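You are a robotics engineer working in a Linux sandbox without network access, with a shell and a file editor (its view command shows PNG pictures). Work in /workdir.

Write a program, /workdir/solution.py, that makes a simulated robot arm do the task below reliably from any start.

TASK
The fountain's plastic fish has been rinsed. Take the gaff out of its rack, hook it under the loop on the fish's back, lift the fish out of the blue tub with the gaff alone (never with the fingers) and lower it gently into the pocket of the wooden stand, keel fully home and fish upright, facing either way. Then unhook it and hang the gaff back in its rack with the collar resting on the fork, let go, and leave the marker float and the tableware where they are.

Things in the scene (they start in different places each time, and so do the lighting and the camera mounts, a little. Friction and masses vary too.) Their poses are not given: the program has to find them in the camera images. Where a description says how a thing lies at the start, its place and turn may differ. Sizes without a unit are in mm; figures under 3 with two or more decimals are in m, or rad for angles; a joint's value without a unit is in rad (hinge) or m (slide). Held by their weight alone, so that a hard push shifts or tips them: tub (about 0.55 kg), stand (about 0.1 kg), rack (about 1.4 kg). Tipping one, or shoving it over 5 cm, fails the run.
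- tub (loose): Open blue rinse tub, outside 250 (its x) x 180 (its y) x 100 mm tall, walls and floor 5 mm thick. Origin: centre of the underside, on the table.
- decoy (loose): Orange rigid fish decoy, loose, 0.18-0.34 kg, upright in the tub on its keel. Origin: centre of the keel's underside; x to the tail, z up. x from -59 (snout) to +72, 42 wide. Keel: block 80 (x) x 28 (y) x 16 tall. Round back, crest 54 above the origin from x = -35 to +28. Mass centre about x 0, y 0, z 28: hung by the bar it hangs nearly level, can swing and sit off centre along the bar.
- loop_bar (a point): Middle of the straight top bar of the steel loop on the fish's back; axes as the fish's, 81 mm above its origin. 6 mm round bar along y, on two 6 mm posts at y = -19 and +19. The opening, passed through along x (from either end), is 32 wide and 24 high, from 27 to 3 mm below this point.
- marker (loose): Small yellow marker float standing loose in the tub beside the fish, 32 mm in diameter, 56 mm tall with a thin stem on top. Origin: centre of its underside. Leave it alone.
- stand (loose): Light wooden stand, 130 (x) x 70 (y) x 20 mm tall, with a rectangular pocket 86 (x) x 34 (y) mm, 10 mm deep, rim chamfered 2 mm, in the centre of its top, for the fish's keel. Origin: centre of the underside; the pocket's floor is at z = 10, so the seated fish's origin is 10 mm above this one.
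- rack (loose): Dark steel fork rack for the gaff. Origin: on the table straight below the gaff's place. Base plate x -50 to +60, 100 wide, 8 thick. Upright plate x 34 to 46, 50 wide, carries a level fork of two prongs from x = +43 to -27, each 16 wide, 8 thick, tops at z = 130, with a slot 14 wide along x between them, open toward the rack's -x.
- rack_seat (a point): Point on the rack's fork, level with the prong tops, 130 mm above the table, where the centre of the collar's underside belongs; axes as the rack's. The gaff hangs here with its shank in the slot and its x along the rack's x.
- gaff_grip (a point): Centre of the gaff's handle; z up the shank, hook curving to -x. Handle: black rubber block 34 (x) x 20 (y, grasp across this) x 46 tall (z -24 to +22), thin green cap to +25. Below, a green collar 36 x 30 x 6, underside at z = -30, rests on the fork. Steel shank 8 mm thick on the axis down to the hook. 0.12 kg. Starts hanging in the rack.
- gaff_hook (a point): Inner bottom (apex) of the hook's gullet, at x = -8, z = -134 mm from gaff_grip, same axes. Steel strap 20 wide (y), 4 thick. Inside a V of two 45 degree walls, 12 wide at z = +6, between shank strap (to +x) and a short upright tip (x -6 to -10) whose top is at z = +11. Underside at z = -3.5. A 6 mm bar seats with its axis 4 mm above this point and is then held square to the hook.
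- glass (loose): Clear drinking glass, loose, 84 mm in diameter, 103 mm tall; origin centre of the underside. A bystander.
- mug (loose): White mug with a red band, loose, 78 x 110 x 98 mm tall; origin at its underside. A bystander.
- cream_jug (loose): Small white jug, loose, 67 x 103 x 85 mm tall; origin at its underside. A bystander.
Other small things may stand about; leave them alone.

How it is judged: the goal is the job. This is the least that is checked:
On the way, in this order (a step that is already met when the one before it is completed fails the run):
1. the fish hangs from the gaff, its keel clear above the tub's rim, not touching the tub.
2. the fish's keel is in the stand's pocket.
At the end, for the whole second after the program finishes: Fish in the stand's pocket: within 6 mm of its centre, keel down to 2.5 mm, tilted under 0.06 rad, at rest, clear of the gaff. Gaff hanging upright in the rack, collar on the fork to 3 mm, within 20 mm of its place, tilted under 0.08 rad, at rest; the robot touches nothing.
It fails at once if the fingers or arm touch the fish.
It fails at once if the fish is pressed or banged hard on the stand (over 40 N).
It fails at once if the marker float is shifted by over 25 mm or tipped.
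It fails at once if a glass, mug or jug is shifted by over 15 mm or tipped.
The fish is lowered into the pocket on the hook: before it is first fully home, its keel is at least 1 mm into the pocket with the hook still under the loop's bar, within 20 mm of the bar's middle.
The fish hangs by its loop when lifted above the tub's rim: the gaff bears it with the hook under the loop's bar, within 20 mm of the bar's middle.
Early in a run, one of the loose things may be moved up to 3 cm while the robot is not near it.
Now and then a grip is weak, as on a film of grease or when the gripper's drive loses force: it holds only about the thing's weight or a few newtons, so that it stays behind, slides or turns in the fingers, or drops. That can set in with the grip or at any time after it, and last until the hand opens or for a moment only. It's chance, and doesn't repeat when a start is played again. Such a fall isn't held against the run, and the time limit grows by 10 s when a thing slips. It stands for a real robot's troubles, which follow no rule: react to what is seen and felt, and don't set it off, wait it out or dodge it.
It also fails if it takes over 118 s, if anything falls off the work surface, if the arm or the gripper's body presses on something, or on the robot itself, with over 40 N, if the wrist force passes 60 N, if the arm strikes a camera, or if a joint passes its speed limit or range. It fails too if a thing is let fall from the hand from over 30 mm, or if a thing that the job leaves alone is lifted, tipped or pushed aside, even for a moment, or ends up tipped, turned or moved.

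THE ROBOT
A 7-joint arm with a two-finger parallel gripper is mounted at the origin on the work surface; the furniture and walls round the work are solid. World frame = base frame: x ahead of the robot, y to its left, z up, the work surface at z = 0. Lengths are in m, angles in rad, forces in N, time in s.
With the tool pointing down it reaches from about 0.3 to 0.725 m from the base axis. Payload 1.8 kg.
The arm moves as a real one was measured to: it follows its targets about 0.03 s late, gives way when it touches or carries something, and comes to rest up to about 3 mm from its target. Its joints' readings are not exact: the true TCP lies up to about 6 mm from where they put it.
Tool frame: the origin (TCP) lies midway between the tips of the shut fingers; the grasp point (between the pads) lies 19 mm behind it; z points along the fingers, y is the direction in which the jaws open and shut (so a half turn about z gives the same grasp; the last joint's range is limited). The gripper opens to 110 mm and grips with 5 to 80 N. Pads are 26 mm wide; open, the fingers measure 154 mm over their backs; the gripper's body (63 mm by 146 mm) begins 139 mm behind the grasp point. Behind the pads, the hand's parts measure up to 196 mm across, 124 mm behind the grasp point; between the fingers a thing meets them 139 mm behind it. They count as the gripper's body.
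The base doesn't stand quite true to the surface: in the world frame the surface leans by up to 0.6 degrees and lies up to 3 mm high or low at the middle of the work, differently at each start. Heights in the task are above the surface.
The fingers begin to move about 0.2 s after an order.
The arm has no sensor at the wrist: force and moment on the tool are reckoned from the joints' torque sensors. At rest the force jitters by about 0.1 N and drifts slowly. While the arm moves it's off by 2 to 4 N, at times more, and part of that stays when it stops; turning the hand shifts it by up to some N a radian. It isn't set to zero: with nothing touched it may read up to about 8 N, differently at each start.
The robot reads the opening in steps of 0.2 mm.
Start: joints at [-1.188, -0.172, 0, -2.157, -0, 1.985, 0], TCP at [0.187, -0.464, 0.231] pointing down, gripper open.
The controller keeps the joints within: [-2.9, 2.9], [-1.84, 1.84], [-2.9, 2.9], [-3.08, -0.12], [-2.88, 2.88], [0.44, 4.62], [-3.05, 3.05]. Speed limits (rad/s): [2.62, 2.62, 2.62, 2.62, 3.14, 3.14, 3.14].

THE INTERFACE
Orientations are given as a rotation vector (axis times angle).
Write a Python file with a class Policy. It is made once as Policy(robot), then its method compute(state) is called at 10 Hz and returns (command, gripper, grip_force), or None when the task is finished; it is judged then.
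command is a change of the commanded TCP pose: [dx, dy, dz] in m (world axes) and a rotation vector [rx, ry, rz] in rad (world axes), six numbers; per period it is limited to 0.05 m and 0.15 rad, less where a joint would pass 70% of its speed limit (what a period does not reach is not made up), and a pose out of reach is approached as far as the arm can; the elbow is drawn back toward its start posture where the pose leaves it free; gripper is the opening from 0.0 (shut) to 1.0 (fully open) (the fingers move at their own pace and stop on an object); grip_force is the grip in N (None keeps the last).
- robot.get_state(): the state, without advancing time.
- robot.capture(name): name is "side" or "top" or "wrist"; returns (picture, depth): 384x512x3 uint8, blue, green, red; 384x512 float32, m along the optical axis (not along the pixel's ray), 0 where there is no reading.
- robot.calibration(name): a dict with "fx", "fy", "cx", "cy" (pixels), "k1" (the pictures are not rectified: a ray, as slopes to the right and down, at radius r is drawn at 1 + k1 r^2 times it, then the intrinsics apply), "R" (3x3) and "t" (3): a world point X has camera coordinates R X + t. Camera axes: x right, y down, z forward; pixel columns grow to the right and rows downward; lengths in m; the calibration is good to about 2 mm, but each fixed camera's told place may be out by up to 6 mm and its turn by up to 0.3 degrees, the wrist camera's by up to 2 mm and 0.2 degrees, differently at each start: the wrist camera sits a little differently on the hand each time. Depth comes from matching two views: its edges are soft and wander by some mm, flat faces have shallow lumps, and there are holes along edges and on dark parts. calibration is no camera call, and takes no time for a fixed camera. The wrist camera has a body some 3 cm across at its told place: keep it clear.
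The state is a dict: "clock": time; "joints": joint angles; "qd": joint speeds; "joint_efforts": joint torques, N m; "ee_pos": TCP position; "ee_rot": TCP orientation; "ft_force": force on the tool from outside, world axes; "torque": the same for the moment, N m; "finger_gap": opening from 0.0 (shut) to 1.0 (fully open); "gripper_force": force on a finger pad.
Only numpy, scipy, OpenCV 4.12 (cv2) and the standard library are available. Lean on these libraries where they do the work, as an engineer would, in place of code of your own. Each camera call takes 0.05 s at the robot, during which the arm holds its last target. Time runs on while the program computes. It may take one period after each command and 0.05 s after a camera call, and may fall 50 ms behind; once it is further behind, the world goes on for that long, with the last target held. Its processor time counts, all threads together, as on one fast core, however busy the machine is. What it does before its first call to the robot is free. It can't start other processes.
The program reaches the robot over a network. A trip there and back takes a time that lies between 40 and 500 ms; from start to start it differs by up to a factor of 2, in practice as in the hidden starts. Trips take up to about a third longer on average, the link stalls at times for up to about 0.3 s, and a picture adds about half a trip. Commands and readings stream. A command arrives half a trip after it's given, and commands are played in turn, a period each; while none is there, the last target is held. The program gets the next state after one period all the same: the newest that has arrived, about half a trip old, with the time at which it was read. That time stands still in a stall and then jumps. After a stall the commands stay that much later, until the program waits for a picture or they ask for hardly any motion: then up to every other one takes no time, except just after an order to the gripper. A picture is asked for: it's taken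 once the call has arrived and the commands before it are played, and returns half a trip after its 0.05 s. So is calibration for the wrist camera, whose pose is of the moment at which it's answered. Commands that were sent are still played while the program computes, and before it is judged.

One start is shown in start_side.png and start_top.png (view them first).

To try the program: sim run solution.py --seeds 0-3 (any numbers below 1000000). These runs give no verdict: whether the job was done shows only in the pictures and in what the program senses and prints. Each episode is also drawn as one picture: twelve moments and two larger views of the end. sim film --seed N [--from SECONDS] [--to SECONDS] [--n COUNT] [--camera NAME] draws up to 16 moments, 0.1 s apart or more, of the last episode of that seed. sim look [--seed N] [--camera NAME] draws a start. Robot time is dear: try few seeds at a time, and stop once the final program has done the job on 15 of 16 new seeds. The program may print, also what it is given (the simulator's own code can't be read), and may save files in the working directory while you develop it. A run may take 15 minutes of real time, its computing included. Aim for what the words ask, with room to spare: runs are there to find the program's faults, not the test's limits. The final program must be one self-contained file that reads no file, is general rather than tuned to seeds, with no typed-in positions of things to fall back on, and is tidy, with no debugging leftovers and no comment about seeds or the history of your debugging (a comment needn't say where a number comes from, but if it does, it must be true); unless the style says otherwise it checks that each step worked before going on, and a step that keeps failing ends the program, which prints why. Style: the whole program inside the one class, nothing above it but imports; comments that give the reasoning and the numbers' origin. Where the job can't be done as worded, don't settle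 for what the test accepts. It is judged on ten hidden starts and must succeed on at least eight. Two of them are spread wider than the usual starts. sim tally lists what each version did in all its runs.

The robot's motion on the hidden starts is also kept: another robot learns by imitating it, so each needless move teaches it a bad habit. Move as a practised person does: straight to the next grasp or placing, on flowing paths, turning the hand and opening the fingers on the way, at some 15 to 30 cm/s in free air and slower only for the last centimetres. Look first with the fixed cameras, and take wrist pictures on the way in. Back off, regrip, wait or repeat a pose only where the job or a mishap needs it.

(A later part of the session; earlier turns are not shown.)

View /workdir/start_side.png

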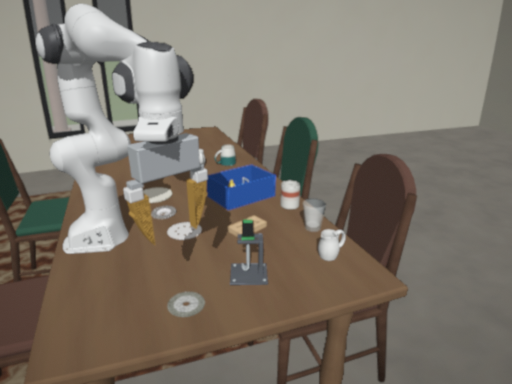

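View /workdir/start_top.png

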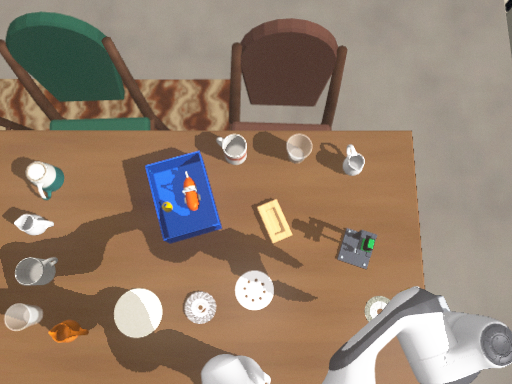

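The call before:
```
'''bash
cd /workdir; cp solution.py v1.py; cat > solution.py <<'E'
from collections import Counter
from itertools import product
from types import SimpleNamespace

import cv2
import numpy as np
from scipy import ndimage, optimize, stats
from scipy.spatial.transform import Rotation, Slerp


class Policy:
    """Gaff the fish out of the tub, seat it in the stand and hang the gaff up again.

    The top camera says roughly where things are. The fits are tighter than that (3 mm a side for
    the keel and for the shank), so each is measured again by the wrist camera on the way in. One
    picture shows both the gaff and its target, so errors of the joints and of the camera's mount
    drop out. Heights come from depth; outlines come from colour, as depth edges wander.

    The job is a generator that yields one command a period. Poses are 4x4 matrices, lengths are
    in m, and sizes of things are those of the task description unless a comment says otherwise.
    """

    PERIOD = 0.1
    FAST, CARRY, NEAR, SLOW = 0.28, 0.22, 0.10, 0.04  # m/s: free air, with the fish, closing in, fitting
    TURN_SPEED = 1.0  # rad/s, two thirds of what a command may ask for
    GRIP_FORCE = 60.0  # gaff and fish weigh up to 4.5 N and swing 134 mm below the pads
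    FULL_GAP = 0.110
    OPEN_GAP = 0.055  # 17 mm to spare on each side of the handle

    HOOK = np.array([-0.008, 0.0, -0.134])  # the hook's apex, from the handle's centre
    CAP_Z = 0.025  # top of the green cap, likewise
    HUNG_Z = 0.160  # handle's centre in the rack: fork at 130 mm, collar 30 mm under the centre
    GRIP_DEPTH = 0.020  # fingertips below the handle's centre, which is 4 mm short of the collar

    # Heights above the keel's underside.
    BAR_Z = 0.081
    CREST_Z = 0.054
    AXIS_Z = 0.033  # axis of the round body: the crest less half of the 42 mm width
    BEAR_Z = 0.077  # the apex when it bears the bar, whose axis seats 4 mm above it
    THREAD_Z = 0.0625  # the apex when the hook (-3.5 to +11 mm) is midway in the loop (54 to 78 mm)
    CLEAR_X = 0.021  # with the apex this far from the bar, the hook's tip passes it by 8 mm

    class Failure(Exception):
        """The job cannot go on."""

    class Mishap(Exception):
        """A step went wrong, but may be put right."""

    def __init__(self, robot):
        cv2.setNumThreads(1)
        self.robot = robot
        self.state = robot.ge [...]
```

```bash
cd /workdir; cat > t4.py <<'E'
from off import *
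import sys
from itertools import product
I=[]
def draw(p,v,im,T):
    for c,h in [[[0,0,0],[17,10,24]],[[0,0,-72],[3.5,3.5,42]],[[-16,0,-127],[2,10,4]]]:
        P=np.array([np.array(c)+np.array(h)*s for s in product((-1,1),repeat=3)])/1e3;u=p.project(v,p.apply(T,P))[0]
        for i in range(8):
            for b in(1,2,4):
                if not i&b: cv2.line(im,tuple((u[i]*16).astype(int).tolist()),tuple((u[i|b]*16).astype(int).tolist()),(0,0,255),1,cv2.LINE_AA,4)
if __name__=='__main__':
  for sd in range(10,16):
    p,V=pol('d%d'%sd);p.survey();p.find_rack(V(1));v=V(-2);im=p.robot.L['pics'][-2]['im'].copy()
    try:
        t=time.time();T=p.find_fallen_gaff(v);print(time.time()-t)
        if T is not None: draw(p,v,im,T);p.choose_pick_up(v,T)
    except p.Failure as e: print(e)
    print(time.time()-t);I.append(im)
  cv2.imwrite('a.png',np.vstack([np.hstack(I[:3]),np.hstack(I[3:])]))
E
python3 t4.py
```

View /workdir/a.png

```text
0.2 == 1 [ 528.  -437.4   -3.3][   2.    9. -234.] [623.5 190.    2.6][  3.   8. 186.] [ 620.8 -133.8   -3.3][   2.    9. -184.]
0.3 == 4 [ 384.6 -319.8   -5.7][  -2.    9. -259.] [501.3 175.9  -2.2][  -2.    9. -274.] [ 625.5 -167.4   -8. ][  1.   9. 426.]
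0.3 == 5 [ 498.1 -343.2   -4.3][  9.   2. 144.] [590.6 141.1   4.6][   8.    4. -333.] [ 443.  -182.1   -2.9][  9.   1. 359.]
0.3 == 20 [ 568.6 -419.7   12.2][ -10.   -3. -130.] [462.9 118.7  11.5][-10.  -2. 222.] [ 539.4 -104.1    9. ][  -9.   -5. -416.]
0.3 == 21 [ 515.1 -394.2    5.4][  1.   7. 358.] [509.8  37.7  10.4][  -3.    6. -777.] [ 596.8 -224.2    4.8][  1.   7. 293.]
0.2 == 22 [ 579.7 -376.6   -0.3][  -2.    4. -106.] [622.1  38.6   3.9][ -1.   4. 188.] [ 461.2 -218.2   -0.1][  -2.    3. -292.]
0.2 == 23 [ 372.8 -350.1    3.6][-5. -5. 94.] [546.  187.    6.8][  -4.   -6. -457.] [ 634.6 -167.5    4. ][  -5.   -5. -188.]
0.3 == 24 [ 380.1 -305.9   -5.5][ 10.  -2. -91.] [604.4  57.7   3.9][  11.   -1. -413.] [ 476.8 -146.3   -3.6][ 10.  -4. 249.]
0.3 == 25 [ 423.8 -334.9   -3. ][  -6.   10. -176.] [528.8 138.8  -1.6][ -4.  12. 259.] [654.9 -51.6  -7. ][  -7.   10. -299.]
0.2 == 26 [ 474.3 -213.6   -6. ][  -2.    4. -135.] [540.9  60.3  -1.7][  -2.    4. -240.] [510.6 -93.7  -6.4][  -2.    4. -263.]
0.2 == 27 [ 573.2 -246.     5.2][  0.  -5. 239.] [539.2 117.5  10.3][   1.   -5. -113.] [486.1 -98.9   4.8][   1.   -5. -180.]
0.3 == 28 [ 500.7 -336.2    2.8][  2.  -7. 109.] [580.9  83.2   9.4][   3.   -7. -115.] [472.3 -66.6   3.3][  1.  -8. 392.]
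0.2 == 30 [ 520.2 -294.1   -5.1][-6. -6. 21.] [460.7 206.4  -3.4][ -6.  -5. 179.] [469.5 -10.   -7.1][ -6.  -6. -15.]
0.2 == 31 [ 434.2 -460.6   -5.8][   7.  -10. -380.] [602.4  26.    3.7][   7.  -10. -333.] [ 537.1 -156.2   -3. ][  6. -11. -75.]
9.1 fish 1 [636.3 182.5   4.9][  0.   6. 192.] 0.0051 33 1.0
9.4 fish 1 [513.6 170.5   7.6][   0.    3. -263.] 0.0052 28 1.0
9.9 fish 1 [601.7 135.4   7.8][   9.   -2. -329.] 0.0049 34 1.0
9.7 fish 1 [474.  125.2   6.9][ -3.  -7. 224.] 0.005 28 1.0
10.3 fish 1 [510.6  23.5   7.3][  -7.    3. -767.] 0.0051 34 1.0
9.6 fish 1 [631.8  37.2   2.1][ -4.  -1. 198.] 0.0051 34 1.0
9.4 fish 1 [551.  185.    9.2][  -4.   -6. -449.] 0.0046 29 1.0
9.2 fish 1 [618.8  44.3   7. ][  11.   -9. -423.] 0.0047 34 1.0
9.3 fish 1 [541.4 139.7   3.8][  1.   3. 256.] 0.0052 35 1.0
8.6 fish 1 [553.1  51.9   4.1][  -0.   -1. -229.] 0.0049 34 1.0
8.9 fish 1 [546.8 113.9   7.3][   6.  -11. -117.] 0.005 34 1.0
9.3 fish 1 [592.5  71.2   8.3][   1.  -11. -124.] 0.0046 35 1.0
9.3 fish 1 [474.8 210.1   2.2][ -1. -12. 179.] 0.0048 36 0.975
8.8 fish 1 [602.8  15.5   8.5][   3.  -12. -332.] 0.0046 26 1.0
11.6 hang 1 -0.0014 0.001 22 0.0123
14.8 hang 1 -0.0013 0.0015 15 0.0342
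16.5 hang 1 -0.001 0.0009 11 0.0111
12.3 hang 1 -0.0006 0.0011 22 0.0178
16.1 hang 1 -0.0 0.0008 17 0.0369
18.2 hang 1 0.0002 0.001 15 0.0096
12.9 hang 1 0.0002 0.0007 22 0.0186
16.8 hang 1 0.0003 0.0006 15 0.0464
18.8 hang 1 0.0008 0.0007 16 0.0095
12.7 hang 1 0.0002 0.0002 22 0.0158
16.0 hang 1 -0.0001 -0.0001 15 0.0465
17.8 hang 1 0.0002 -0.0002 16 0.01
13.3 hang 1 -0.0009 -0.0002 22 0.0166
17.2 hang 1 -0.0009 -0.0001 14 0.0453
19.1 hang 1 -0.0005 0.0004 14 0.0097
12.5 hang 1 0.0012 -0.0009 22 0.0149
15.9 hang 1 0.0012 -0.0007 17 0.047
17.8 hang 1 0.0014 -0.0003 15 0.0101
18.1 hang 1 0.0055 0.0007 23 0.0183
12.2 hang 1 0.0004 0.0002 23 0.0178
15.7 hang 1 0.0008 0.0007 17 0.0473
17.6 hang 1 0.0009 0.0006 16 0.0098
12.3 hang 1 0.0008 -0.0002 23 0.0173
15.6 hang 1 0.0013 0.0003 16 0.0461
17.5 hang 1 0.0013 0.0007 16 0.01
11.6 hang 1 0.0008 0.0003 23 0.0179
14.1 hang 1 0.001 0.0003 17 0.0473
16.0 hang 1 0.0009 0.0004 16 0.0095
11.9 hang 1 0.0004 0.0005 23 0.0168
14.9 hang 1 0.0006 0.0006 17 0.0477
16.7 hang 1 0.0005 0.0001 18 0.0101
12.3 hang 1 0.0009 -0.0004 23 0.0177
15.4 hang 1 0.001 -0.0003 16 0.0481
17.3 hang 1 0.0012 -0.0003 16 0.01
12.2 hang 1 0.0001 0.0005 24 0.0178
15.0 hang 1 0.0003 0.0003 16 0.0474
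16.8 hang 1 0.0002 0.0002 16 0.0103
11.9 hang 1 0.0005 0.0003 22 0.0175
14.8 hang 1 0.0007 -0.0002 15 0.0482
16.6 hang 1 0.0007 0.0001 16 0.0097
2.9 rack 1 [ 530.6 -450.3    1.4][  -5.    8. -234.] 0.4089 0.55
20.2 rack 1 [ 531.6 -450.     1.9][  -4.    5. -236.] 0.4182 0.4
23.1 rack 1 [ 529.6 -449.8    0.9][  -4.    8. -235.] 0.3745 0.55
2.7 rack 1 [ 391.6 -325.2    3.9][  -2.    3. -252.] 0.3819 0.55
22.4 rack 1 [ 392.4 -325.4    3.9][  -2.    3. -257.] 0.4147 0.45
25.6 rack 1 [ 391.2 -325.8    3.9][  -3.    4. -251.] 0.3827 0.55
3.4 rack 1 [ 501.8 -350.6   -1.3][  6.  -2. 142.] 0.4057 0.5
22.3 rack 1 [ 503.1 -350.1   -1.4][  6.  -3. 143.] 0.456 0.35
25.6 rack 1 [ 501.9 -350.8   -1.2][  6.  -3. 144.] 0.3718 0.5
3.2 rack 1 [ 570.1 -420.5    6.4][  -9.   -5. -131.] 0.4057 0.55
21.6 rack 1 [ 570.9 -420.2    6.7][  -7.   -8. -135.] 0.3996 0.275
24.8 rack 1 [ 569.7 -420.6    6. ][  -8.   -6. -133.] 0.3917 0.55
3.6 rack 1 [ 511.4 -406.4    4.3][ -8.   8. 366.] 0.3835 0.55
22.9 rack 1 [ 511.9 -405.7    4.7][ -8.   7. 364.] 0.406 0.525
26.1 rack 1 [ 511.1 -406.4    4.2][ -8.   8. 365.] 0.3551 0.55
3.1 rack 1 [ 581.4 -381.    -1.3][  -8.    1. -102.] 0.3554 0.55
20.9 rack 0 [ 581.4 -381.    -1.3][  -8.    1. -102.] 0.4004 0.175
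23.9 rack 1 [ 581.4 -381.1   -1.2][  -7.   -1. -103.] 0.3747 0.55
2.8 rack 1 [ 372.7 -353.     6.6][ -8.  -4. 101.] 0.3731 0.575
2.9 rack 1 [ 387.3 -317.2   -2.3][  9. -11. -96.] 0.3888 0.55
21.1 rack 1 [ 387.4 -317.4   -2.3][  9. -10. -96.] 0.4068 0.275
24.4 rack 1 [ 386.8 -317.8   -2.4][  9. -10. -94.] 0.3819 0.55
2.9 rack 1 [ 428.3 -336.     0.9][  -3.    3. -175.] 0.3676 0.55
21.7 rack 1 [ 428.3 -335.8    1.2][  -3.    3. -175.] 0.3827 0.375
24.9 rack 1 [ 427.9 -336.3    0.8][  -3.    3. -176.] 0.3676 0.55
3.0 rack 1 [ 480.5 -220.5    0.2][  -2.   -1. -129.] 0.3927 0.575
19.3 rack 1 [ 480.6 -221.     0. ][  -2.   -1. -133.] 0.4367 0.25
22.4 rack 1 [ 479.8 -221.2    0.1][  -2.   -0. -132.] 0.361 0.55
3.4 rack 1 [ 572.4 -251.4    0.4][  1. -11. 235.] 0.3935 0.575
20.0 rack 1 [ 572.4 -251.3    1. ][  2. -12. 233.] 0.4258 0.3
22.9 rack 1 [ 572.  -251.8    0.5][  1. -11. 232.] 0.3922 0.575
3.2 rack 1 [ 502.1 -349.2    2.8][ -2. -10. 100.] 0.4171 0.55
21.2 rack 1 [ 502.5 -348.9    3. ][ -2. -11.  99.] 0.4134 0.325
24.3 rack 1 [ 501.6 -349.5    2.8][ -2. -11. 102.] 0.3692 0.55
3.1 rack 1 [ 525.5 -295.2    0.2][ -4. -12.   9.] 0.3851 0.525
20.6 rack 1 [ 525.9 -295.2    0.5][ -4. -13.   7.] 0.3949 0.3
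23.6 rack 1 [ 525.  -295.7    0.3][ -4. -13.   8.] 0.384 0.55
2.5 rack 1 [ 425.8 -470.2    0.7][   0.  -10. -387.] 0.4089 0.55
20.6 rack 1 [ 426.6 -470.     0.7][   1.  -12. -389.] 0.4362 0.275
23.6 rack 1 [ 425.5 -470.4    0.8][  -0.  -10. -384.] 0.3769 0.5
0 0.1056 1.0	1 0.2886 0.4	1 0.3819 0.575	1 0.2281 0.4	1 0.1908 0.2	0 0.0462 1.0	1 0.4382 0.575	1 0.243 0.475
1 0.5884 0.675	1 0.2584 0.325	1 0.2098 0.35	1 0.261 0.45	0 0.1819 0.05	1 0.6495 0.975	1 0.2649 0.5	1 0.2604 0.275
1 0.5084 0.5	0 0.0849 1.0	1 0.2616 0.5	1 0.2554 0.425	1 0.1401 0.225	1 0.4972 0.5	1 0.2661 0.425	1 0.259 0.45
0 0.0646 1.0	0 0.0659 1.0	1 0.6542 1.0	1 0.6524 0.975	1 0.2738 0.425	1 0.2643 0.45	0 0.104 1.0	1 0.6243 0.95
1 0.2815 0.5	1 0.2513 0.45	1 0.6664 0.975	1 0.6699 1.0	1 0.2747 0.5	1 0.2622 0.475	1 0.5719 0.725	1 0.6563 1.0
1 0.2693 0.5	1 0.2439 0.45	0 0.1292 0.125	1 0.648 0.95	1 0.2634 0.5	1 0.2702 0.475	0 0.0874 1.0	1 0.661 1.0
1 0.2924 0.5	1 0.2587 0.375	0 0.0993 1.0	1 0.6447 1.0	1 0.2732 0.5	1 0.2735 0.45		
0.825
0.85
0.875
```

```text
2.8 rack 1 [ 521.7 -395.    -0.2][   1.    5. -285.] 0.3822 0.55
10.1 FALLEN [ 630.1 -213.4   12.6][ -238.  2222. -1996.]
0.37429118156433105
the gaff has fallen where the hand cannot pick it up
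0.5161144733428955
3.1 rack 1 [ 386.4 -448.    -3.2][ -9.  -4. 257.] 0.3726 0.575
16.8 FALLEN [600.2 172.8  24.9][ 898. 1684.  -34.]
0.43477773666381836
the gaff has fallen where the hand cannot pick it up
0.5313730239868164
3.1 rack 1 [ 526.8 -322.4    6.5][  -5.   -9. -194.] 0.3946 0.5
11.7 FALLEN [572.2 108.2  86.4][ 286. 2313. 1140.]
0.4233405590057373
the gaff has fallen where the hand cannot pick it up
0.50909423828125
3.1 rack 1 [ 438.2 -400.8    2.9][ -1.   2. 253.] 0.4049 0.525
14.9 FALLEN [696.1 111.4  25.7][-1303.  1890. -1139.]
0.2692081928253174
the gaff has fallen where the hand cannot pick it up
0.3636441230773926
3.4 rack 1 [ 396.2 -283.5    2.1][ -4.  -7. 379.] 0.3975 0.525
17.4 FALLEN [432.1 -95.9  36.8][  865. -1485.   906.]
0.3634958267211914
the gaff has fallen where the hand cannot pick it up
0.4717106819152832
2.9 rack 1 [ 388.5 -282.2   -1.5][ 9. -3. 31.] 0.4147 0.55
21.9 FALLEN [ 409.2 -234.2   23.5][ 1228.   938. -1335.]
0.3823404312133789
the gaff has fallen where the hand cannot pick it up
0.4932072162628174
```

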